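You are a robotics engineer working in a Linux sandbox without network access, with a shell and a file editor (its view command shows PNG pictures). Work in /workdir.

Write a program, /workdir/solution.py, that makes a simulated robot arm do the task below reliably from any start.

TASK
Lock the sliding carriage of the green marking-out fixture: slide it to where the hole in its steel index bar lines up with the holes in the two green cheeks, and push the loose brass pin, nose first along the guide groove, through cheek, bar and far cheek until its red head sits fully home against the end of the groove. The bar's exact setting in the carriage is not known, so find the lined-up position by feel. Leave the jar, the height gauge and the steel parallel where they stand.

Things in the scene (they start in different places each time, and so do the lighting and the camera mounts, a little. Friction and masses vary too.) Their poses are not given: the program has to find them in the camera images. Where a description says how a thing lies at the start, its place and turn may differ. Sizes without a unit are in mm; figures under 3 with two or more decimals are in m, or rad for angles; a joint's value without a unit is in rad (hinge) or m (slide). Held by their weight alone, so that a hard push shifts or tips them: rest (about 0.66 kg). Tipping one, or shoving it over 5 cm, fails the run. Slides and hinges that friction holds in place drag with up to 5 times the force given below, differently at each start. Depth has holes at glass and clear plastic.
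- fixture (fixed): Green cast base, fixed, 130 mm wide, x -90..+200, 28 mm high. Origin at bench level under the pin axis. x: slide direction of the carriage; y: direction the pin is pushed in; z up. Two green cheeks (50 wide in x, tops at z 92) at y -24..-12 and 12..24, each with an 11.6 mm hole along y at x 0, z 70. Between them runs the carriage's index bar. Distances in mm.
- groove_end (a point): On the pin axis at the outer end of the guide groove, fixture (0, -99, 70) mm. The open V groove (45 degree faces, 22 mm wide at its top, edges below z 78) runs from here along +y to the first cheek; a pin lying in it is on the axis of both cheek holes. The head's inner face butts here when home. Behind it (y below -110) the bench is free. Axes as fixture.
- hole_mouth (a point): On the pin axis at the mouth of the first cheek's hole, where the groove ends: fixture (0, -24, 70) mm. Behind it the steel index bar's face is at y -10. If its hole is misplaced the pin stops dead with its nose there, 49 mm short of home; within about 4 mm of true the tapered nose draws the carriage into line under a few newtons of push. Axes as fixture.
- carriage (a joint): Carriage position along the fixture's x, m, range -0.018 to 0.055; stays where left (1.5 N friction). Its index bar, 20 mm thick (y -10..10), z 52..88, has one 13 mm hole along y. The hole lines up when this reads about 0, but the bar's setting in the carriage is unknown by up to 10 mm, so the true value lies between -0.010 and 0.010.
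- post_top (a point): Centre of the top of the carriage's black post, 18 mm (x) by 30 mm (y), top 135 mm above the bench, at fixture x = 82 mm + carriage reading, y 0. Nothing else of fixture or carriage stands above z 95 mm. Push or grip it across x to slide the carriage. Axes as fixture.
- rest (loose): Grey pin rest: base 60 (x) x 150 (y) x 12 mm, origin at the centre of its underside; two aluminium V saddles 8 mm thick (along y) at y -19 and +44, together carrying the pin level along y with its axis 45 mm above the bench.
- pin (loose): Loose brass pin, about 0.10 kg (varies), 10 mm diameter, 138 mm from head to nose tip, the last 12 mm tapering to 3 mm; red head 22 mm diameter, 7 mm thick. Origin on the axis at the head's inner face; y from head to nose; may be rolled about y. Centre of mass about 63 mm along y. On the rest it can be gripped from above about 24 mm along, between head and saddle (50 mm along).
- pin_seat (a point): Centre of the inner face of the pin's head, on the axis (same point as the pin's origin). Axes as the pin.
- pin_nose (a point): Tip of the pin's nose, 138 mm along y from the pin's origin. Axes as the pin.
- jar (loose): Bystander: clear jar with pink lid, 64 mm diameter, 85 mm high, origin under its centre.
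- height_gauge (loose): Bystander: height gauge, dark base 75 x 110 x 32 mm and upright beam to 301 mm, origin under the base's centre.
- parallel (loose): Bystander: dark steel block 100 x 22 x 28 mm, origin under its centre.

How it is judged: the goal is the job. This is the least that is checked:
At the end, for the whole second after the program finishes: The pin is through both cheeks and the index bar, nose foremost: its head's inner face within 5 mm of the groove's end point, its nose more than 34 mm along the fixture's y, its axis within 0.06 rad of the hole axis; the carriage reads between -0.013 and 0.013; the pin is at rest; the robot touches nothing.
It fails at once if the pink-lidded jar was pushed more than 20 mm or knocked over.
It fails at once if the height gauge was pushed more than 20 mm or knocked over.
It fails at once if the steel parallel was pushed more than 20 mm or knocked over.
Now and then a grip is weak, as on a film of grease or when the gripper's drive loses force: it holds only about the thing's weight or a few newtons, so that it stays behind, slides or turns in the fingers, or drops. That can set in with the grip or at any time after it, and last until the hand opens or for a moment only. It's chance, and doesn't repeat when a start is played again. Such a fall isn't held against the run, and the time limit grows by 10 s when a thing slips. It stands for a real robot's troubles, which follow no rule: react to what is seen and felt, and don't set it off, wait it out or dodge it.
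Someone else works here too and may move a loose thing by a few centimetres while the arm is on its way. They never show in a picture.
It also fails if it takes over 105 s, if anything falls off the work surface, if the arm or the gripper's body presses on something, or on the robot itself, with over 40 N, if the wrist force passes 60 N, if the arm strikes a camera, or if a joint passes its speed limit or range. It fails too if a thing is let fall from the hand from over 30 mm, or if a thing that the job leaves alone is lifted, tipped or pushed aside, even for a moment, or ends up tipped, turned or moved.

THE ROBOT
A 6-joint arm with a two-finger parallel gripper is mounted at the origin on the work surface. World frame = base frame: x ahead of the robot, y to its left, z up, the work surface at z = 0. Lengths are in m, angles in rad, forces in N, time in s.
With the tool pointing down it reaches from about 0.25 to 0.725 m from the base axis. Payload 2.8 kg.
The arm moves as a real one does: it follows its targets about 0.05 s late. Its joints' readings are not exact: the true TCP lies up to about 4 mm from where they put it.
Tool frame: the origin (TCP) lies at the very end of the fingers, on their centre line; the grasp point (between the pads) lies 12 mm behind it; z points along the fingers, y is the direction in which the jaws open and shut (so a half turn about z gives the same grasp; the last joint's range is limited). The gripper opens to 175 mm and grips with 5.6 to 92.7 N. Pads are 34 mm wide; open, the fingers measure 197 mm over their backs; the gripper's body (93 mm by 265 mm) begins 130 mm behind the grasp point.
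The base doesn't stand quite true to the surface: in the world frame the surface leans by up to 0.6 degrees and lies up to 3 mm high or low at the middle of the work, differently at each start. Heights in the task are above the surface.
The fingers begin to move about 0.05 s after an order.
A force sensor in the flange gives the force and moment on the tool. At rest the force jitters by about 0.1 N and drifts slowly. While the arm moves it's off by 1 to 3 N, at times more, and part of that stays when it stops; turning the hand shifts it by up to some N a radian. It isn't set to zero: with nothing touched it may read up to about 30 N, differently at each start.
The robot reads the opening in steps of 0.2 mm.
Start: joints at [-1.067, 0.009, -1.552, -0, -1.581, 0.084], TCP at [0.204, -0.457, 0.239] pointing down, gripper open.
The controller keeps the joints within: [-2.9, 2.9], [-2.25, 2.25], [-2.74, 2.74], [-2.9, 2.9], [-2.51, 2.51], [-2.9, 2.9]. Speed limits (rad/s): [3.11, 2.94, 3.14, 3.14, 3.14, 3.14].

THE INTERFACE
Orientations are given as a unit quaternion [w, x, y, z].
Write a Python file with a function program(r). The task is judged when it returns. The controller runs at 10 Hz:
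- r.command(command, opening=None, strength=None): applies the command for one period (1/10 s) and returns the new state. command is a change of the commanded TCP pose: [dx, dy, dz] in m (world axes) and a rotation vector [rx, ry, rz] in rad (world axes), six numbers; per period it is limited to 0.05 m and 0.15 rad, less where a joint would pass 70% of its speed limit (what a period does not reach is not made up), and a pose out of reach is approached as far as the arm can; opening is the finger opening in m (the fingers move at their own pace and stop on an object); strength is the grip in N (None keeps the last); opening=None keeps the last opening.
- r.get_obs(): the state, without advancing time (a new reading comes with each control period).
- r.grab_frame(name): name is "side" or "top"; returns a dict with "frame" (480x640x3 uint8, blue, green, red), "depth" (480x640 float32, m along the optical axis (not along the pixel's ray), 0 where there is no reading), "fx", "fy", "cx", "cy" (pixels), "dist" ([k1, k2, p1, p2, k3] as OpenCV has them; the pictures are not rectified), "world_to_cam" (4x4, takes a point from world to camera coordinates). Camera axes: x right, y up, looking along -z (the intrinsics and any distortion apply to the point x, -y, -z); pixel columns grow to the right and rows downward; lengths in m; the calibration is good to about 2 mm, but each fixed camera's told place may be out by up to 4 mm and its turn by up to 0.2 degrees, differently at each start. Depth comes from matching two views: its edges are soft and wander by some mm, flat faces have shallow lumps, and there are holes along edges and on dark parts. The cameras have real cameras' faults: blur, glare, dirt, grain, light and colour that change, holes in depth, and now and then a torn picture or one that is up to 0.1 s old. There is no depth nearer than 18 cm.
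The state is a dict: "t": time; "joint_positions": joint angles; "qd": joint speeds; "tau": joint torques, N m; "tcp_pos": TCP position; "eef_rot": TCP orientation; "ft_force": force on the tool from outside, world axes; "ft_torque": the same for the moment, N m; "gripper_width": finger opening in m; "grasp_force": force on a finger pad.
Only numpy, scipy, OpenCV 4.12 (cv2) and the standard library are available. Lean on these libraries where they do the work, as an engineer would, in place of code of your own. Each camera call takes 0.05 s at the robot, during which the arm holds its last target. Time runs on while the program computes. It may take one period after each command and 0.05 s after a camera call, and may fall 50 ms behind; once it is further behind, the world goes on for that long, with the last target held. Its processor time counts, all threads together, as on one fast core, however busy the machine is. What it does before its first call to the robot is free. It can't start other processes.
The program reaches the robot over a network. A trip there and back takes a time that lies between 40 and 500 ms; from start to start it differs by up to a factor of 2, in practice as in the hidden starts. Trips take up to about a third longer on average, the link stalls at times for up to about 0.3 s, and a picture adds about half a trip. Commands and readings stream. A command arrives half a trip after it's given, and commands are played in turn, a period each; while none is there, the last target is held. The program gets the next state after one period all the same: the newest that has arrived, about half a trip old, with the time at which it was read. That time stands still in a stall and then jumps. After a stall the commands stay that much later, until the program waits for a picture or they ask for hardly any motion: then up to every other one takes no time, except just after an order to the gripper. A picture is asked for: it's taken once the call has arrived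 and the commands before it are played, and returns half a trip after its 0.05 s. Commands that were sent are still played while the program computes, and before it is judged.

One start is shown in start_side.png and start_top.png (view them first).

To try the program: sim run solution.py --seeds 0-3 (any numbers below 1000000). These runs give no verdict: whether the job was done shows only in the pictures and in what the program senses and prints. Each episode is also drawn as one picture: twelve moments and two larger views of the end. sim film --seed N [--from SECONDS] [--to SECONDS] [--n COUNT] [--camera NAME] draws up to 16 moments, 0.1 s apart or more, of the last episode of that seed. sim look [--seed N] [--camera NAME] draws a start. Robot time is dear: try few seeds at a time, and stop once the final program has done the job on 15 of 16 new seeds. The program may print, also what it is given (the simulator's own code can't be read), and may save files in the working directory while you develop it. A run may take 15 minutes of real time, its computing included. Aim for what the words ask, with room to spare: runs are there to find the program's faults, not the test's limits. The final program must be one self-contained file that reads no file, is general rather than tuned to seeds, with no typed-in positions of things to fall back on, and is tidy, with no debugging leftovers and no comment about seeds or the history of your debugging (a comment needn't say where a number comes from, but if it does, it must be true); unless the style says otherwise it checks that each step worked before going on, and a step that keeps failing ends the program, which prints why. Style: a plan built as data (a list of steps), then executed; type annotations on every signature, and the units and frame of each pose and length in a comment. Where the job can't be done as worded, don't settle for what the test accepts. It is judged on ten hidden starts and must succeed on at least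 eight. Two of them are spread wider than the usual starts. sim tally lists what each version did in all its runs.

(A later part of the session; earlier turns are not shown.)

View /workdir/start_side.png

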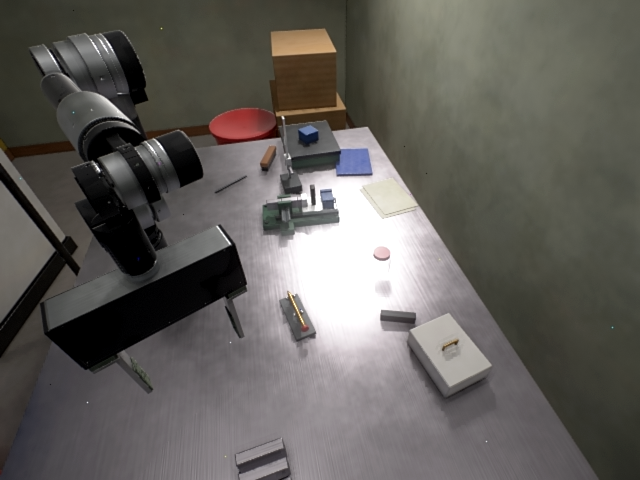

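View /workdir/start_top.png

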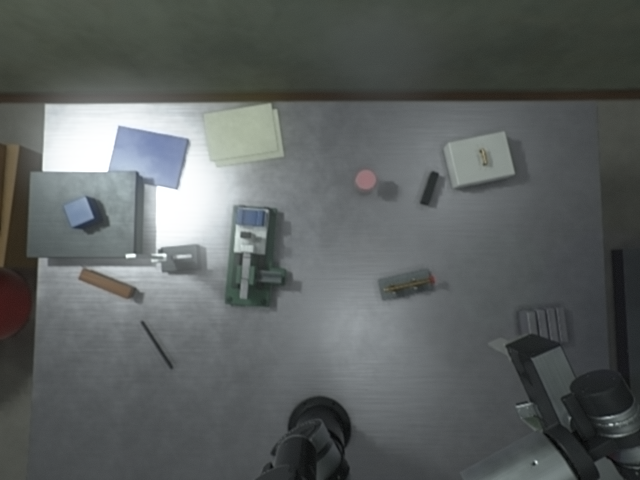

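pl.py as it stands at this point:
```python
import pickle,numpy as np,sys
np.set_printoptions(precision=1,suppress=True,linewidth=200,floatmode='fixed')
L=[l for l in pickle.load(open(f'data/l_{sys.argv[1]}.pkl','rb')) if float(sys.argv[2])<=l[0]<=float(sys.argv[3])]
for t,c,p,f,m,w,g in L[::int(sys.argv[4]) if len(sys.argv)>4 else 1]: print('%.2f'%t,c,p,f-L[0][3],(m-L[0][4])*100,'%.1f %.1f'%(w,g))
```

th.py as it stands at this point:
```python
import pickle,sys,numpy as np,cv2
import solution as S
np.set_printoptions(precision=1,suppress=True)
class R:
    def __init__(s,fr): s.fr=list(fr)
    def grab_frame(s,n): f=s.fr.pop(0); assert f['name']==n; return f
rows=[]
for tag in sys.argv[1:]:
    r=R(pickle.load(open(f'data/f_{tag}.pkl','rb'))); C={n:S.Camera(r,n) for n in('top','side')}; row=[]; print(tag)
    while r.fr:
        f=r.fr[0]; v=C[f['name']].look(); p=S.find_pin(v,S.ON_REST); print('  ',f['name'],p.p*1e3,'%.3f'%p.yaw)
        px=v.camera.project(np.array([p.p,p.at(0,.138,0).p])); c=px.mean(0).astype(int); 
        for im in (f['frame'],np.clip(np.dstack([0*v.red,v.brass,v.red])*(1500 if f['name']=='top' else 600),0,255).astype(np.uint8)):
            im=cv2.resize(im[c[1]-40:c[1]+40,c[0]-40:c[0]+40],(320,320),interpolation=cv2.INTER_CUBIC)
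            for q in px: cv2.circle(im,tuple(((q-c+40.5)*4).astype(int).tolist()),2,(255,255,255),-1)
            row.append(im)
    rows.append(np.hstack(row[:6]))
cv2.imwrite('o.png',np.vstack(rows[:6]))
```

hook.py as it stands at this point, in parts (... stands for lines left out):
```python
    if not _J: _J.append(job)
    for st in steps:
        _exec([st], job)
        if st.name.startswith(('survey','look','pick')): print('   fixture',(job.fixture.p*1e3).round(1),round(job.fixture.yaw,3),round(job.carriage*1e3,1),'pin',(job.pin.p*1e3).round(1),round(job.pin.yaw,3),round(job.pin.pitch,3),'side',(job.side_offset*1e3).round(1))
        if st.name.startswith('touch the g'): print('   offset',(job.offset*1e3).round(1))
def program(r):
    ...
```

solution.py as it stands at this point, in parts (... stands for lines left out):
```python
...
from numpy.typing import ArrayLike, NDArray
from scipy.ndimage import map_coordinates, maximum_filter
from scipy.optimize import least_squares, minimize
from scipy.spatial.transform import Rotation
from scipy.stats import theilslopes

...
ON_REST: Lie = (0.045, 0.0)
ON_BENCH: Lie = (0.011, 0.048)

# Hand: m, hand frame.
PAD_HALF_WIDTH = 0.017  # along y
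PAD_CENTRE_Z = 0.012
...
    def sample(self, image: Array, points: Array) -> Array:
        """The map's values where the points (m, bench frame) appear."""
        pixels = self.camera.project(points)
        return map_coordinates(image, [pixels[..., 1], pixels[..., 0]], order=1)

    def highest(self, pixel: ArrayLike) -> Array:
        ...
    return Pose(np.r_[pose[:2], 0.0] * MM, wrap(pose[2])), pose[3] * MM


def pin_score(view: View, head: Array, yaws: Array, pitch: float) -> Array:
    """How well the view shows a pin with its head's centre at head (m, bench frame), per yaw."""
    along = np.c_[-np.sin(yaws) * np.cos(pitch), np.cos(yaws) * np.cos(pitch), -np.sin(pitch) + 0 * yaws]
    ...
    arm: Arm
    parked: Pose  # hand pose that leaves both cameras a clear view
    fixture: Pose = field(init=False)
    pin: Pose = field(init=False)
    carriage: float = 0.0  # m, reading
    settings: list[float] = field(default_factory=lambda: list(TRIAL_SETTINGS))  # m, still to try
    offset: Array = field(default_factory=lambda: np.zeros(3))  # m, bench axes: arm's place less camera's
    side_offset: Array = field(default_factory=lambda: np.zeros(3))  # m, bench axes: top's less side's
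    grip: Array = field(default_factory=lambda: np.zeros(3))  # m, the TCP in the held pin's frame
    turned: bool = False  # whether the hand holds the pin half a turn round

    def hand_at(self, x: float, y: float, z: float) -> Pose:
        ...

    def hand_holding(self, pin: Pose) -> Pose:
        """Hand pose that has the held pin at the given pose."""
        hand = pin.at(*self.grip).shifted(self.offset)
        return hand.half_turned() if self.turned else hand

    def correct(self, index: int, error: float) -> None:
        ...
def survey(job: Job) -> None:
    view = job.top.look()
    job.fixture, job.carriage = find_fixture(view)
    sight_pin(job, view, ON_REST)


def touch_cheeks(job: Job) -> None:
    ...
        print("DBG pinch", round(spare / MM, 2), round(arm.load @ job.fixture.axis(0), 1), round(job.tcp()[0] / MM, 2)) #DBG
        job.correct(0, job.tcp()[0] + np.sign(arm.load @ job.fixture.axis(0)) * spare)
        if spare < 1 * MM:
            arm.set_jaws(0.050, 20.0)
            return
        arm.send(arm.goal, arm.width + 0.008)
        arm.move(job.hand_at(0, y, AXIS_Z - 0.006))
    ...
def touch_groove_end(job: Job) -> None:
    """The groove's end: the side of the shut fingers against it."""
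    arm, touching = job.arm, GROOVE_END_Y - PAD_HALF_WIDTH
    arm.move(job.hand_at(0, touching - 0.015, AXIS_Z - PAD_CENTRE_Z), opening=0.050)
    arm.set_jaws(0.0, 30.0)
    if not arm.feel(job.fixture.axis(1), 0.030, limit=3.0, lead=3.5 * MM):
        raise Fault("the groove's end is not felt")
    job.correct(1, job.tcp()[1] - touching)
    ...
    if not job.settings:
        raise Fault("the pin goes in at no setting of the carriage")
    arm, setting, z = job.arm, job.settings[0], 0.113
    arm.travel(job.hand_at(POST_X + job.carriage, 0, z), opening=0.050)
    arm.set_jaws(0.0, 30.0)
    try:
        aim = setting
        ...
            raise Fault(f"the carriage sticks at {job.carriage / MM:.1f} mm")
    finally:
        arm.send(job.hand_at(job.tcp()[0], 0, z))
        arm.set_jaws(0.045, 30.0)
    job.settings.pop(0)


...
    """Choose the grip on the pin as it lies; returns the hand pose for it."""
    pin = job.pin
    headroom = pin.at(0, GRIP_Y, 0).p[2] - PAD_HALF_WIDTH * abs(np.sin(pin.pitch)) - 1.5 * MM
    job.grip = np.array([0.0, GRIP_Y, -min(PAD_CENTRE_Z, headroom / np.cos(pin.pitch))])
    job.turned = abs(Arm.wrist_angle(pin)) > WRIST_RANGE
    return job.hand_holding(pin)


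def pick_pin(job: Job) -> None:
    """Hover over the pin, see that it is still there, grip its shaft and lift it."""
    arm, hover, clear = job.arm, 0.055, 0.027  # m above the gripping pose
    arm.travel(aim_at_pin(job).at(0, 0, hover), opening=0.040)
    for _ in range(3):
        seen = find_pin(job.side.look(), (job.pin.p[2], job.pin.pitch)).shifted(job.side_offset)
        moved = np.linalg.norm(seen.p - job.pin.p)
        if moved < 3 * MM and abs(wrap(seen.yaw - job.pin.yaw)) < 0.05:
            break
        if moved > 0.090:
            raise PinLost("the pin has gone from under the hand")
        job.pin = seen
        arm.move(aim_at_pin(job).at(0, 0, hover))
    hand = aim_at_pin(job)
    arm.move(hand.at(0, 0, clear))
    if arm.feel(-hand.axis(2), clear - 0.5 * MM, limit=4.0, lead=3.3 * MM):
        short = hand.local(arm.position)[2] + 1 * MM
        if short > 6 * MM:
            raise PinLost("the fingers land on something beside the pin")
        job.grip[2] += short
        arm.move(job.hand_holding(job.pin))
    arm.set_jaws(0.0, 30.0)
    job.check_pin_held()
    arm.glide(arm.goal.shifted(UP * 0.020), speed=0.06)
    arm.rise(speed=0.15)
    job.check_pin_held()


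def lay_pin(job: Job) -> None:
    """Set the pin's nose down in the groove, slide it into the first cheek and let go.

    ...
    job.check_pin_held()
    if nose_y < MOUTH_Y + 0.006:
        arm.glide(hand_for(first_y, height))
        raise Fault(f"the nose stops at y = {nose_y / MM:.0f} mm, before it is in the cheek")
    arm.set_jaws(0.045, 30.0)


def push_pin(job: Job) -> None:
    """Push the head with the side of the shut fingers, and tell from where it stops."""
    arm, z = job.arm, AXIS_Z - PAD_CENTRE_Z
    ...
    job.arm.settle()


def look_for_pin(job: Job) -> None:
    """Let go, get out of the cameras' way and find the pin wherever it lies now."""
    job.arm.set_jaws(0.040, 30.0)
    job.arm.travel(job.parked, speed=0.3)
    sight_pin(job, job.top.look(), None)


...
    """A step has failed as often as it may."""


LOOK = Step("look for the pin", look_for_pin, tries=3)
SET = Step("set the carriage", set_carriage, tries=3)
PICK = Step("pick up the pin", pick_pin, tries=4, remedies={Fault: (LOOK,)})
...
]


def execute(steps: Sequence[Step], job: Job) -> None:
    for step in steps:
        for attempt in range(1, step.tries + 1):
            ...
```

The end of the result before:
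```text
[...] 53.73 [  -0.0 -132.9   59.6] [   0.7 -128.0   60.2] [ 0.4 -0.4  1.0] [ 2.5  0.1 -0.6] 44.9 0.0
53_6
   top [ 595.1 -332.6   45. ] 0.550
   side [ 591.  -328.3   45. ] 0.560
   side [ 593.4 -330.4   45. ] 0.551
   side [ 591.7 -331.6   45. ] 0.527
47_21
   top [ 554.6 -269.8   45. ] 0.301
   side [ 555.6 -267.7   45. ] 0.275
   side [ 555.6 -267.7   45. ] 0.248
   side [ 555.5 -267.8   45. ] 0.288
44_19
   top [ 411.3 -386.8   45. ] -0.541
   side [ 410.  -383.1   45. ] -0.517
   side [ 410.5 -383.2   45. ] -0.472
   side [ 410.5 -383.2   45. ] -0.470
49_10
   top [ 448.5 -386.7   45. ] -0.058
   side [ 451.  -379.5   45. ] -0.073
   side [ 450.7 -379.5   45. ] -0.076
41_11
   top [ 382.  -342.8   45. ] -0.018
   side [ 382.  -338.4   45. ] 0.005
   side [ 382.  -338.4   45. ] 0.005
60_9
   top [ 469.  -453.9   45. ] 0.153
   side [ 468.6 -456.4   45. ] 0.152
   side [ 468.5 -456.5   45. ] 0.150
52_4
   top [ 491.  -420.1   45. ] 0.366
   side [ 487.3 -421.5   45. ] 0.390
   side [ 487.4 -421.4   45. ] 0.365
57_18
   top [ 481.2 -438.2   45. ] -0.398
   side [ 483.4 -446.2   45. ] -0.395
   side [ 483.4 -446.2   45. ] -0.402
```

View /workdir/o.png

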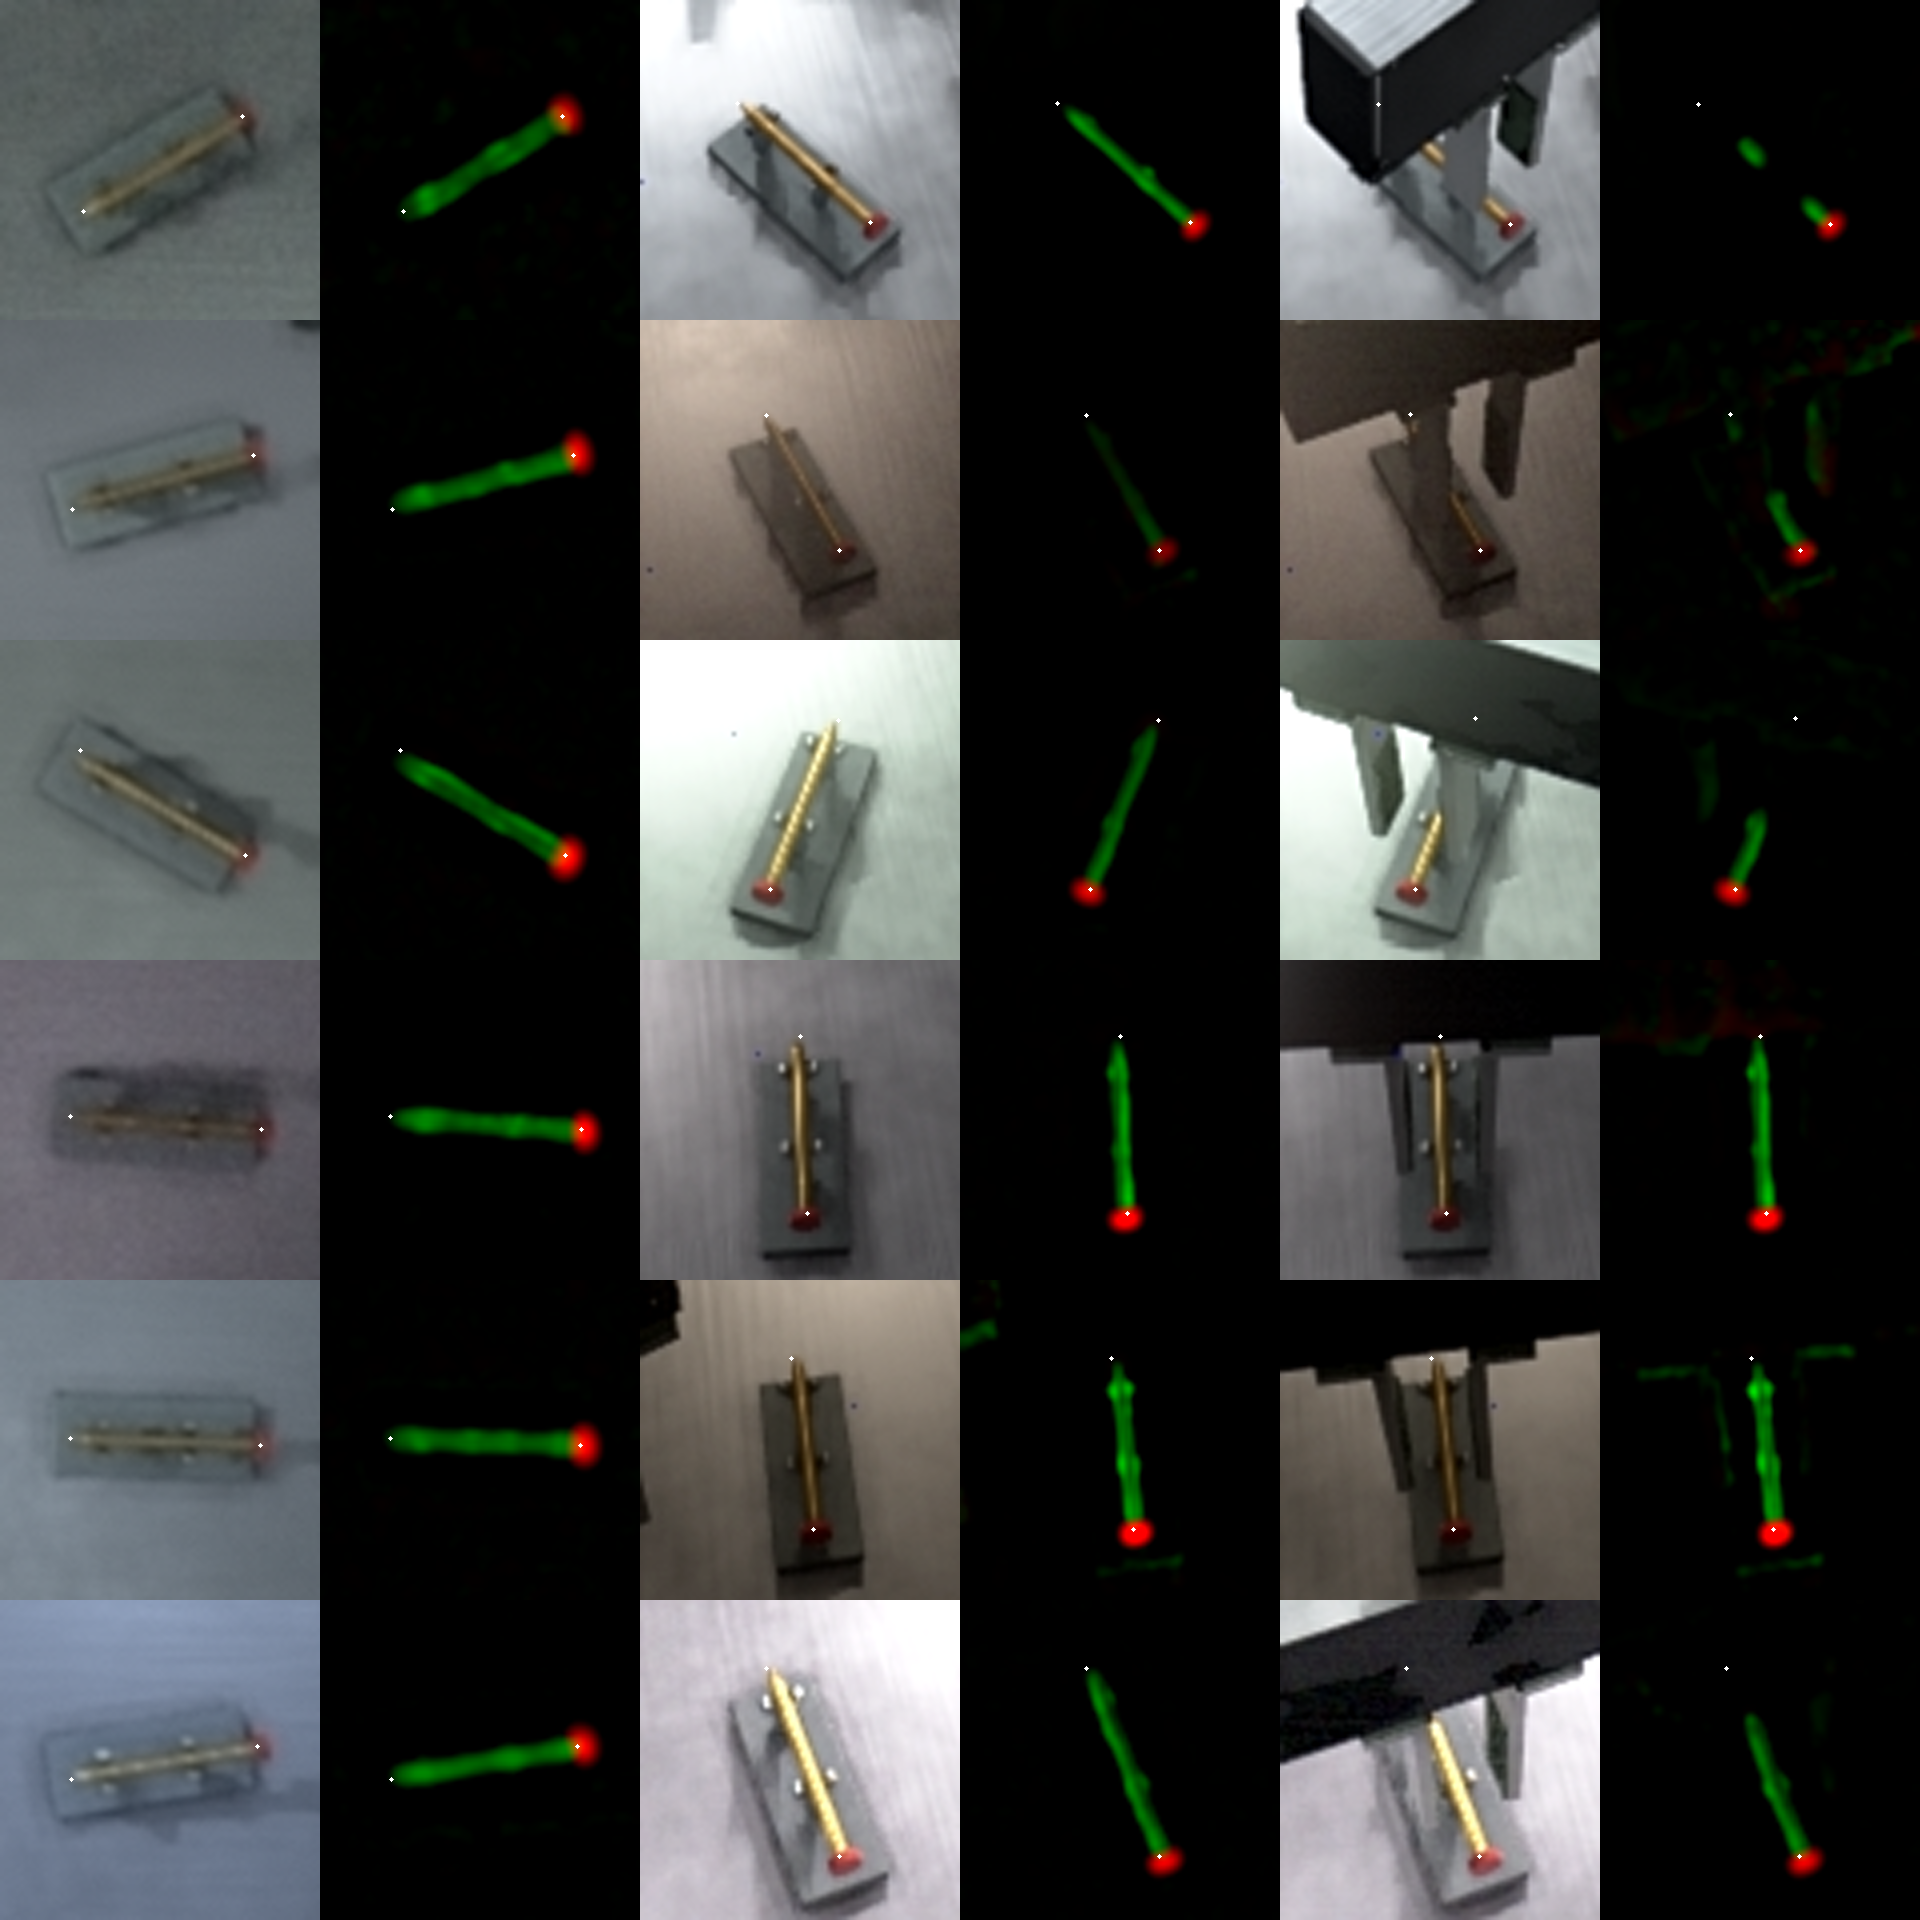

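```bash
cd /workdir; python3 pl.py 53_6 20.8 24.4 | cut -c1-150; python3 - <<'E'
s=open('solution.py').read()
def rep(a,b,n=1):
    global s
    assert s.count(a)>=1,a
    s=s.replace(a,b) if n==0 else s.replace(a,b,n)
rep("[pixels[..., 1], pixels[..., 0]], order=1)","[pixels[..., 1], pixels[..., 0]], order=3, prefilter=False)")
rep('''    turned: bool = False  # whether''','''    droop: float = 0.0  # rad by which the held pin has turned nose-down in the fingers
    turned: bool = False  # whether''')
rep('''        hand = pin.at(*self.grip).shifted(self.offset)
''','''        pads = replace(pin.at(0, GRIP_Y, 0), pitch=pin.pitch - self.droop)
        hand = pads.at(0, 0, -self.grip_depth).shifted(self.offset)
''')
rep("    grip: Array = field(default_factory=lambda: np.zeros(3))  # m, the TCP in the held pin's frame\n","    grip_depth: float = PAD_CENTRE_Z  # m from the fingertips to the held pin's axis\n")
rep("    job.grip = np.array([0.0, GRIP_Y, -min(PAD_CENTRE_Z, headroom / np.cos(pin.pitch))])\n","    job.grip_depth, job.droop = min(PAD_CENTRE_Z, headroom / np.cos(pin.pitch)), 0.0\n")
rep("job.grip[2] += short","job.grip_depth -= short")
rep("            arm.set_jaws(0.050, 20.0)\n","            arm.set_jaws(0.050, 6.0)\n")
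rep('''opening=0.050)
    arm.set_jaws(0.0, 30.0)
    try:''','''opening=0.050)
    arm.set_jaws(0.0, 12.0)
    try:''')
rep('''        arm.set_jaws(0.045, 30.0)
    job.settings''','''        arm.set_jaws(0.045, 12.0)
    job.settings''')
a=s.index("def pick_pin("); b=s.index("    if arm.feel(-hand.axis(2)")
s=s[:a]+'''def pick_pin(job: Job) -> None:
    """Hover by the pin, see whether it has been moved, grip its shaft and lift it."""
    arm, clear = job.arm, 0.025  # m above the gripping pose at which feeling begins
    middle = job.pin.at(0, PIN_LENGTH / 2, 0).p
    away = (middle - job.side.place) * (1, 1, 0)  # hovering beyond the pin keeps it in the side view
    hover = middle + 0.04 * away / np.linalg.norm(away) + 0.06 * UP + job.offset
    arm.travel(replace(aim_at_pin(job), p=hover).at_height(max(hover[2], job.clear_height(hover))), opening=0.100)
    seen = find_pin(job.side.look(), (job.pin.p[2], job.pin.pitch)).shifted(job.side_offset)
    moved = np.linalg.norm(seen.p - job.pin.p)
    print("DBG seen", round(moved / MM, 1), round(seen.yaw - job.pin.yaw, 3)) #DBG
    if moved > 0.100:
        raise PinLost("the pin has gone from under the hand")
    if moved > 4 * MM or abs(wrap(seen.yaw - job.pin.yaw)) > 0.06:
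        job.pin = seen
    hand = aim_at_pin(job)
    arm.glide(hand.at(0, 0, clear).at_height(max(arm.goal.p[2], hand.p[2] + clear)), opening=0.034)
    arm.move(hand.at(0, 0, clear), speed=0.1)
'''+s[b:]
rep(".at_height(max(hover[2], job.clear_height(hover)))",".at_height(max(hover[2], CHEEK_TOP_Z + 0.015))")
a=s.index("def lay_pin("); b=s.index("def push_pin(")
s=s[:a]+'''def hand_laying(job: Job, nose: Array) -> Pose:
    """Hand pose that has the pin's nose at (x, y, height over the axis), m, fixture frame.

    The pin dips a little, so that it is always the nose that the groove puts on the axis.
    """
    taper = job.fixture.at(nose[0], nose[1] - (PIN_LENGTH - TAPER_START_Y), AXIS_Z + nose[2])
    return job.hand_holding(replace(taper, pitch=0.05).at(0, -TAPER_START_Y, 0))


def carry_pin(job: Job) -> None:
    """Bring the pin over the groove."""
    job.arm.rise(speed=0.15)
    job.check_pin_held()
    job.arm.move(hand_laying(job, NOSE_OVER_GROOVE).at_height(TRAVEL_Z), speed=0.2)
    job.check_pin_held()


def feel_for_groove(job: Job) -> Array:
    """Lower the nose into the groove; returns where it lies there, as hand_laying takes it."""
    arm, nose = job.arm, NOSE_OVER_GROOVE.copy()
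    for _ in range(3):
        free = arm.zero
        arm.move(hand_laying(job, nose), speed=0.08)
        job.check_pin_held()
        if (arm.force - free)[2] > 2.5:  # a drooping nose is down already: take the load off it
            arm.move(arm.goal.shifted(0.006 * UP))
        arm.tare()
        level = hand_laying(job, nose * (1, 1, 0)).p[2]
        if not arm.feel(-UP, arm.goal.p[2] - level + 0.007, limit=1.5, lead=2.4 * MM):
            print("DBG lay not felt") #DBG
            return nose * (1, 1, 0)  # a pin that gives way in the fingers lies in the groove unfelt
        height = arm.position[2] - level
        print("DBG lay", round(height / MM, 2), arm.load.round(1)) #DBG
        if height < 0.004:
            aside = np.clip(arm.load @ job.fixture.axis(0), -2.0, 2.0) * 0.6 * MM  # down the face it met
            return np.array([aside, nose[1], height + 0.5 * MM - abs(aside) / 2])
        job.droop += height / (TAPER_START_Y - GRIP_Y)
    raise Fault("the pin lands high above the groove")


def lay_pin(job: Job) -> None:
    """Set the pin's nose down in the groove, slide it into the first cheek and let go."""
    arm, ahead = job.arm, job.fixture.axis(1)
    nose = feel_for_groove(job)
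    start = hand_laying(job, nose)
    arm.glide(start)
    stopped = arm.feel(ahead, BAR_FACE_Y + 0.001 - nose[1], limit=5.0, lead=4.0 * MM)
    nose_y = nose[1] + (arm.position - start.p) @ ahead
    print("DBG nose", stopped, round(nose_y / MM, 2), job.fixture.rotation.inv().apply(arm.load).round(1)) #DBG
    job.check_pin_held()
    if nose_y < MOUTH_Y + 0.006:
        arm.glide(start)
        job.droop -= 0.04  # a nose that rides high needs more dip
        raise Fault(f"the nose stops at y = {nose_y / MM:.0f} mm, before it is in the cheek")
    arm.set_jaws(0.045, 30.0)


'''+s[b:]
rep("# Hand: m, hand frame.","NOSE_OVER_GROOVE = np.array([0.0, MOUTH_Y - 0.010, 0.007])  # m, fixture x and y, height over the axis\n\n# Hand: m, hand frame.")
rep('''def look_for_pin(job: Job) -> None:
    """Let go, get out of the cameras' way and find the pin wherever it lies now."""
    job.arm.set_jaws(0.040, 30.0)
    job.arm.travel(job.parked, speed=0.3)
''','''def let_go(job: Job) -> None:
    """Open the hand; a pin that it has lifted is first put down on free bench."""
    arm = job.arm
    if arm.width > 0.003 and arm.obs["grasp_force"] > 1.0 and job.lifted:
        pin = Pose(job.free_spot + UP * ON_BENCH[0], job.fixture.yaw, ON_BENCH[1]).at(0, -PIN_LENGTH / 2, 0)
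        job.droop = 0.0
        arm.travel(job.hand_holding(pin).at_height(0.035), speed=0.1)
        arm.feel(-UP, 0.033, limit=10.0, lead=3.0 * MM)
    arm.set_jaws(0.034, 30.0)
    job.lifted = False


def look_for_pin(job: Job) -> None:
    """Get out of the cameras' way and find the pin wherever it lies now."""
    job.arm.travel(job.parked, speed=0.3)
''')
rep('''    arm.glide(arm.goal.shifted(UP * 0.020), speed=0.06)
    arm.rise(speed=0.15)
    job.check_pin_held()
''','''    job.lifted = True
    arm.glide(arm.goal.shifted(UP * 0.020), speed=0.06)
''')
rep('''before it is in the cheek")
    arm.set_jaws(0.045, 30.0)
''','''before it is in the cheek")
    arm.set_jaws(0.045, 30.0)
    job.lifted = False
''')
rep("    pin: Pose = field(init=False)\n","    pin: Pose = field(init=False)\n    free_spot: Array = field(init=False)  # m, where the pin can be put down\n")
rep("    droop: float = 0.0 ","    lifted: bool = False  # whether the hand has lifted the pin and not opened since\n    droop: float = 0.0 ")
rep("    sight_pin(job, view, ON_REST)\n","    job.free_spot = find_free_spot(view)\n    sight_pin(job, view, ON_REST)\n")
rep("def pin_score(",'''def find_free_spot(view: View) -> Array:
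    """The place on the bench (m, bench frame) in easy reach that is farthest from everything."""
    points = view.points[::3, ::3].reshape(-1, 3)
    points = points[np.isfinite(points[:, 2])]
    bare = np.abs(points[:, 2]) < 0.008
    places = points[bare & (points[:, 0] > 0.25) & (np.abs(np.hypot(points[:, 0], points[:, 1]) - 0.43) < 0.11)]
    room, _ = KDTree(points[~bare, :2]).query(places[:, :2])
    return places[room.argmax()] * (1, 1, 0)


def pin_score(''')
rep("from scipy.spatial.transform","from scipy.spatial import KDTree\nfrom scipy.spatial.transform")
a=s.index("LOOK = Step("); b=s.index("def execute(")
s=s[:a]+'''FIND = (Step("let go", let_go), Step("look for the pin", look_for_pin, tries=3))
SET = Step("set the carriage", set_carriage, tries=3)
PICK = Step("pick up the pin", pick_pin, tries=4, remedies={Fault: FIND})
CARRY = Step("carry the pin", carry_pin, tries=4, remedies={PinLost: (*FIND, PICK)})
LAY = Step("lay the pin in the groove", lay_pin, tries=4, remedies={PinLost: (*FIND, PICK, CARRY)})
PLAN = [
    Step("survey the bench", survey, tries=3),
    Step("touch the cheeks", touch_cheeks),
    Step("pinch the groove block", pinch_groove),
    Step("touch the groove's end", touch_groove_end),
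    SET,
    PICK,
    CARRY,
    LAY,
    Step("push the pin home", push_pin, tries=len(TRIAL_SETTINGS),
         remedies={PinBlocked: (SET,), PinLost: (*FIND, PICK, CARRY, LAY)}),
    Step("withdraw", withdraw),
]


'''+s[b:]
open('solution.py','w').write(s)
E
python3 th.py 53_6 47_21 44_19 49_10 41_11 60_9 52_4 57_18
sed -i "s/'side',(job.side_offset\*1e3).round(1))/'side',(job.side_offset*1e3).round(1),'free',job.free_spot.round(2))/" hook.py
cat solution.py hook.py > dev.py; sim run dev.py --seeds 8-13
```

```text
20.88 [116.1  -0.0 113.0] [118.9  -0.6 112.4] [0.0 0.0 0.0] [0.0 0.0 0.0] 18.2 30.0
20.98 [112.6   0.0 113.0] [118.6  -0.6 112.4] [ 4.2 -0.8 -5.7] [-18.5 -90.9  -4.3] 18.2 30.0
21.10 [108.2  -0.0 113.0] [115.4  -0.6 112.5] [ 4.1  0.6 -8.9] [  3.6 -91.5  -2.9] 18.2 30.0
21.20 [103.1   0.0 113.0] [111.0  -0.6 112.5] [  3.2  -0.1 -12.1] [  0.6 -93.2  -1.6] 18.2 30.0
21.28 [ 97.9  -0.0 113.0] [106.8  -0.6 112.6] [  3.5   0.4 -14.9] [ -4.5 -95.0  -1.8] 18.2 30.0
21.41 [ 92.8   0.0 113.0] [100.1  -0.7 112.6] [  3.8  -0.5 -18.9] [-10.0 -92.9  -1.6] 18.2 30.0
21.49 [ 88.4  -0.0 113.0] [ 95.6  -0.7 112.6] [  3.8  -0.6 -20.4] [-14.6 -93.0  -1.2] 18.2 30.0
21.59 [ 84.9   0.0 113.0] [ 90.7  -0.7 112.6] [  3.2  -0.9 -20.8] [-18.1 -89.2  -1.4] 18.2 30.0
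21.68 [ 82.7  -0.0 113.0] [ 86.7  -0.8 112.7] [  2.7  -0.6 -20.8] [-20.5 -85.6  -0.0] 18.2 30.0
21.80 [ 82.0   0.0 113.0] [ 83.0  -0.8 112.7] [  3.1  -0.8 -21.9] [-22.0 -84.1  -0.7] 18.2 30.0
21.87 [ 82.0   0.0 113.0] [ 81.7  -0.8 112.7] [  3.2  -1.2 -21.9] [-27.5 -80.6  -1.0] 18.2 30.0
21.99 [ 82.0   0.0 113.0] [ 80.9  -0.8 112.7] [  3.2  -1.1 -21.2] [-27.9 -80.5  -1.4] 18.2 30.0
22.08 [ 82.0   0.0 113.0] [ 80.9  -0.8 112.7] [  3.2  -0.8 -21.1] [-26.0 -79.1  -0.1] 18.2 30.0
22.20 [ 82.0   0.0 113.0] [ 80.9  -0.8 112.7] [  3.0  -1.1 -21.1] [-26.8 -78.2   0.5] 18.2 30.0
22.30 [ 83.1   0.0 113.0] [ 80.9  -0.8 112.7] [  3.4  -0.8 -21.0] [-26.6 -78.9  -1.2] 18.2 30.0
22.40 [ 83.1   0.0 113.0] [ 80.9  -0.8 112.7] [  3.1  -1.2 -21.2] [-26.2 -76.9   0.3] 18.2 30.0
22.50 [ 83.1   0.0 113.0] [ 80.9  -0.8 112.7] [  2.5  -1.5 -22.5] [-33.7 -65.2  -0.8] 18.2 30.0
22.60 [ 83.1   0.0 113.0] [ 80.9  -0.8 112.7] [  2.6  -1.3 -22.5] [-32.9 -65.9  -0.5] 18.2 30.0
22.70 [ 83.1   0.0 113.0] [ 80.9  -0.8 112.7] [  2.7  -1.4 -22.3] [-33.7 -64.5  -0.3] 18.2 30.0
22.81 [ 83.1   0.0 113.0] [ 80.9  -0.8 112.7] [  2.7  -1.3 -22.6] [-34.1 -65.3  -0.6] 18.2 30.0
22.88 [ 83.1   0.0 113.0] [ 80.9  -0.8 112.7] [  2.5  -1.2 -22.6] [-33.9 -65.7  -0.6] 18.2 30.0
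22.98 [ 83.1   0.0 113.0] [ 80.9  -0.8 112.7] [  2.9  -1.3 -22.1] [-33.4 -65.4   0.4] 18.2 30.0
23.09 [ 84.2   0.0 113.0] [ 80.9  -0.8 112.7] [  2.8  -1.3 -22.5] [-33.5 -64.2  -0.7] 18.2 30.0
23.19 [ 84.2   0.0 113.0] [ 80.9  -0.8 112.7] [ -0.8  -2.8 -24.0] [-72.7  25.5   1.3] 18.2 30.0
23.27 [ 84.2   0.0 113.0] [ 81.3  -0.8 112.7] [ -1.7  -7.6 -20.2] [-204.2   45.2    1.2] 18.2 30.0
23.38 [ 84.2   0.0 113.0] [ 81.4  -0.7 112.7] [ -1.6  -7.5 -20.3] [-204.0   41.5    1.2] 18.2 30.0
23.48 [ 84.2   0.0 113.0] [ 81.4  -0.8 112.7] [ -1.7  -7.5 -20.2] [-205.5   42.7    0.7] 18.2 30.0
23.56 [ 84.2   0.0 113.0] [ 81.4  -0.7 112.7] [ -1.6  -7.7 -20.2] [-204.6   41.8    1.3] 18.2 30.0
23.70 [ 84.2   0.0 113.0] [ 81.4  -0.7 112.7] [ -1.8  -7.6 -20.0] [-204.4   42.4   -0.5] 18.2 30.0
23.80 [ 84.2   0.0 113.0] [ 81.4  -0.8 112.7] [ -1.5  -7.3 -20.1] [-204.6   42.9    1.2] 18.2 30.0
23.91 [ 81.4   0.0 113.0] [ 81.4  -0.7 112.7] [ -1.8  -7.5 -20.2] [-204.7   42.0   -0.3] 18.2 30.0
24.00 [ 81.4   0.0 113.0] [ 81.4  -0.8 112.7] [  3.4  -5.5 -18.0] [-149.1  -90.7   -2.8] 18.2 30.0
24.10 [ 81.4   0.0 113.0] [ 81.1  -0.5 113.8] [ 2.9  2.5 18.5] [ 60.7 -62.4 -68.5] 21.1 0.0
24.19 [ 81.4   0.0 113.0] [ 82.4   0.1 116.5] [ 1.3  1.7 16.3] [ 51.8 -39.2 -68.2] 38.5 0.0
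24.29 [ 81.4   0.0 113.0] [ 82.6   0.2 116.8] [ 0.6  2.1 14.8] [ 48.4 -35.3 -68.0] 44.1 0.0
24.39 [ 81.4   0.0 113.0] [ 82.6   0.2 116.8] [ 0.8  1.8 14.6] [ 47.0 -35.8 -69.0] 44.9 0.0
53_6
   top [ 594.  -332.4   45. ] 0.551
   side [ 591.4 -329.    45. ] 0.557
   side [ 592.6 -330.4   45. ] 0.541
   side [ 592.5 -330.8   45. ] 0.535
47_21
   top [ 553.7 -269.7   45. ] 0.289
   side [ 557.  -266.3   45. ] 0.296
   side [ 556.1 -267.4   45. ] 0.256
   side [ 557.2 -267.7   45. ] 0.283
44_19
   top [ 412.  -386.3   45. ] -0.533
   side [ 410.  -382.4   45. ] -0.517
   side [ 410.5 -383.7   45. ] -0.470
   side [ 410.4 -383.6   45. ] -0.473
49_10
   top [ 448.  -385.7   45. ] -0.064
   side [ 450.9 -380.7   45. ] -0.072
   side [ 450.7 -380.6   45. ] -0.074
41_11
   top [ 382.2 -341.6   45. ] -0.015
   side [ 382.7 -338.7   45. ] 0.006
   side [ 382.7 -338.7   45. ] 0.006
60_9
   top [ 468.5 -455.    45. ] 0.145
   side [ 469.2 -457.1   45. ] 0.161
   side [ 468.9 -457.5   45. ] 0.149
52_4
   top [ 491.6 -420.7   45. ] 0.367
   side [ 486.7 -422.1   45. ] 0.377
   side [ 485.7 -423.6   45. ] 0.279
57_18
   top [ 482. -439.   45.] -0.387
   side [ 483.8 -446.2   45. ] -0.395
   side [ 483.5 -446.2   45. ] -0.404
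seed 8: ran (61.64 s, 0.51 s of it while the program computed)
  peaks (forces smoothed over 0.04 s; joint_speed as a share of its limit): {'wrist_N': 23.31, 'joint_speed': 0.37}
  printed:
      0.5 s  survey the bench: done
       fixture [468.8 147.1   0. ] 0.166 43.2 pin [ 356.9 -396.2   45. ] -0.523 0.0 side [0.1 3.9 0. ] free [ 0.25  0.33 -0.  ]
     10.4 s  touch the cheeks: done
    DBG pinch 0.33 -11.9 -2.17
     13.5 s  pinch the groove block: done
     18.1 s  touch the groove's end: done
       offset [-2.9  2.3 -3.8]
     25.4 s  set the carriage: done
    DBG seen 0.2 0.014
     36.2 s  pick up the pin: done
       fixture [468.8 147.1   0. ] 0.166 0.1 pin [ 356.9 -396.2   45. ] -0.523 0.0 side [0.1 3.9 0. ] free [ 0.25  0.33 -0.  ]
     39.4 s  carry the pin: done
    DBG lay 8.19 [-1.9 -0.6  2.9]
    DBG lay -0.31 [-2.3  0.2  3.5]
    DBG nose False -9.27 [-0.9  0.1  0.6]
     50.5 s  lay the pin in the groove: done
    DBG push -0.12
     58.9 s  push the pin home: done
     60.1 s  withdraw: done
    The pin is home and the carriage is locked.
    tag 46_14
seed 9: ran (68.7 s, 0.57 s of it while the program computed)
  peaks (forces smoothed over 0.04 s; joint_speed as a share of its limit): {'wrist_N': 24.47, 'joint_speed': 0.39}
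  printed:
      0.4 s  survey the bench: done
       fixture [448.9 200.2   0. ] 0.162 38.6 pin [ 479.8 -297.8   45. ] -0.025 0.0 side [ 8.  -2.4  0. ] free [ 0.31 -0.08 -0.  ]
      8.4 s  touch the cheeks: done
    DBG pinch 6.07 -11.9 -1.92
    DBG pinch 0.01 -1.0 -0.08
     12.4 s  pinch the groove block: done
     15.9 s  touch the groove's end: done
       offset [-8.1 -0.6 -1.9]
     21.2 s  set the carriage: done
    DBG seen 0.4 -0.024
     30.7 s  pick up the pin: done
       fixture [448.9 200.2   0. ] 0.162 0.5 pin [ 479.8 -297.8   45. ] -0.025 0.0 side [ 8.  -2.4  0. ] free [ 0.31 -0.08 -0.  ]
     33.6 s  carry the pin: done
    DBG lay 0.13 [-2.1 -0.6  3.2]
    DBG nose True -9.88 [-1.3 -5.8  0.5]
     40.7 s  lay the pin in the groove: done
    DBG push 47.74
     44.8 s  push the pin home: the pin stops 48 mm short with the carriage at 0.5 mm
     49.1 s  set the carriage: done
    DBG push 47.9
     53.6 s  push the pin home: the pin stops 48 mm short with the carriage at 7.5 mm
     58.6 s  set the carriage: done
    DBG push -0.17
     66.0 s  push the pin home: done
     67.2 s  withdraw: done
    The pin is home and the carriage is locked.
    tag 44_20
seed 10: ran (64.53 s, 0.54 s of it while the program computed)
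  peaks (forces smoothed over 0.04 s; joint_speed as a share of its limit): {'wrist_N': 22.99, 'joint_speed': 0.43}
  printed:
      0.4 s  survey the bench: done
       fixture [477.9  51.7   0. ] -0.216 33.1 pin [ 432.6 -412.7   45. ] -0.125 0.0 side [ 0.5 -2.7  0. ] free [0.26 0.28 0.  ]
      9.4 s  touch the cheeks: done
    DBG pinch 1.06 -12.0 -1.57
    DBG pinch 0.01 -5.0 -0.08
     13.7 s  pinch the groove block: done
     17.7 s  touch the groove's end: done
       offset [-2.5  1.4 -6.8]
     23.9 s  set the carriage: done
    DBG seen 0.3 0.013
     34.1 s  pick up the pin: done
       fixture [477.9  51.7   0. ] -0.216 0.1 pin [ 432.6 -412.7   45. ] -0.125 0.0 side [ 0.5 -2.7  0. ] free [0.26 0.28 0.  ]
     36.8 s  carry the pin: done
    DBG lay -1.95 [-2.1 -0.1  3.2]
    DBG nose True -9.55 [-0.  -5.9  2.5]
     44.1 s  lay the pin in the groove: done
    DBG push 47.43
     48.2 s  push the pin home: the pin stops 47 mm short with the carriage at 0.1 mm
     53.3 s  set the carriage: done
    DBG push -0.12
     61.9 s  push the pin home: done
     63.0 s  withdraw: done
    The pin is home and the carriage is locked.
    tag 47_5
seed 11: ran (71.54 s, 0.52 s of it while the program computed)
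  peaks (forces smoothed over 0.04 s; joint_speed as a share of its limit): {'wrist_N': 20.68, 'joint_speed': 0.41}
  printed:
      0.3 s  survey the bench: done
       fixture [578.4  91.1   0. ] -0.286 22.0 pin [ 416.5 -429.7   45. ] -0.307 0.0 side [-6.  -0.1  0. ] free [0.3  0.25 0.  ]
      9.3 s  touch the cheeks: done
    DBG pinch 0.01 1.8 1.53
     12.3 s  pinch the groove block: done
     16.8 s  touch the groove's end: done
       offset [ 2.3  2.4 -3.7]
     21.9 s  set the carriage: done
    DBG seen 0.9 -0.016
     31.2 s  pick up the pin: done
       fixture [578.4  91.1   0. ] -0.286 0.3 pin [ 416.5 -429.7   45. ] -0.307 0.0 side [-6.  -0.1  0. ] free [0.3  0.25 0.  ]
     34.2 s  carry the pin: done
    DBG lay 0.1 [-1.9  0.8  3.3]
    DBG nose True -9.81 [-0.9 -6.5  1.3]
     41.5 s  lay the pin in the groove: done
    DBG push 47.95
     45.3 s  push the pin home: the pin stops 48 mm short with the carriage at 0.3 mm
     50.1 s  set the carriage: done
    DBG push 47.95
     54.9 s  push the pin home: the pin stops 48 mm short with the carriage at 7.4 mm
     60.5 s  set the carriage: done
    DBG push -0.12
     69.0 s  push the pin home: done
     70.1 s  withdraw: done
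    The pin is home and the carriage is locked.
    tag 57_9
seed 12: ran (53.6 s, 0.55 s of it while the program computed)
  peaks (forces smoothed over 0.04 s; joint_speed as a share of its limit): {'wrist_N': 21.45, 'joint_speed': 0.38}
  printed:
      0.4 s  survey the bench: done
       fixture [602.3  68.8   0. ] -0.193 27.7 pin [ 546.3 -308.8   45. ] 0.176 0.0 side [5.1 1.7 0. ] free [ 0.31  0.25 -0.  ]
      8.8 s  touch the cheeks: done
    DBG pinch 0.01 -7.9 -1.85
     11.8 s  pinch the groove block: done
     15.5 s  touch the groove's end: done
       offset [-2.1 -0.8 -2. ]
     21.3 s  set the carriage: done
    DBG seen 0.1 0.011
     30.3 s  pick up the pin: done
       fixture [602.3  68.8   0. ] -0.193 0.2 pin [ 546.3 -308.8   45. ] 0.176 0.0 side [5.1 1.7 0. ] free [ 0.31  0.25 -0.  ]
     32.9 s  carry the pin: done
    DBG lay 9.69 [-1.5 -0.1  2.6]
    DBG lay -0.31 [-2.   0.6  3.5]
    DBG nose False -8.67 [-1.2  0.4  1.3]
     42.9 s  lay the pin in the groove: done
    DBG push -0.09
     51.0 s  push the pin home: done
     52.1 s  withdraw: done
    The pin is home and the carriage is locked.
    tag 60_6
seed 13: ran (67.97 s, 0.53 s of it while the program computed)
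  peaks (forces smoothed over 0.04 s; joint_speed as a share of its limit): {'wrist_N': 21.51, 'joint_speed': 0.47}
  printed:
      0.3 s  survey the bench: done
       fixture [545.7  38.6   0. ] -0.144 19.9 pin [ 538.8 -322.9   45. ] 0.526 0.0 side [5.8 0.6 0. ] free [0.26 0.32 0.  ]
      8.8 s  touch the cheeks: done
    DBG pinch 2.0 -11.3 -1.9
    DBG pinch 0.01 -0.8 -0.18
     12.6 s  pinch the groove block: done
     16.4 s  touch the groove's end: done
       offset [-4.1  0.  -7.2]
     21.0 s  set the carriage: done
    DBG seen 0.5 0.004
     30.1 s  pick up the pin: done
       fixture [545.7  38.6   0. ] -0.144 0.6 pin [ 538.8 -322.9   45. ] 0.526 0.0 side [5.8 0.6 0. ] free [0.26 0.32 0.  ]
     32.8 s  carry the pin: done
    DBG lay -0.99 [-1.7  0.2  3.1]
    DBG nose False -9.47 [-0.5 -2.5  0.7]
     39.8 s  lay the pin in the groove: done
    DBG push 47.85
     43.5 s  push the pin home: the pin stops 48 mm short with the carriage at 0.6 mm
     47.8 s  set the carriage: done
    DBG push 47.81
     52.3 s  push the pin home: the pin stops 48 mm short with the carriage at 7.5 mm
     57.2 s  set the carriage: done
    DBG push -0.11
     65.4 s  push the pin home: done
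     66.5 s  withdraw: done
    The pin is home and the carriage is locked.
    tag 54_3
seed 8 drawn, picture: /workdir/pics/film_19_8.png
seed 9 drawn, picture: /workdir/pics/film_19_9.png
seed 10 drawn, picture: /workdir/pics/film_19_10.png
seed 11 drawn, picture: /workdir/pics/film_19_11.png
seed 12 drawn, picture: /workdir/pics/film_19_12.png
seed 13 drawn, picture: /workdir/pics/film_19_13.png
6 run
```

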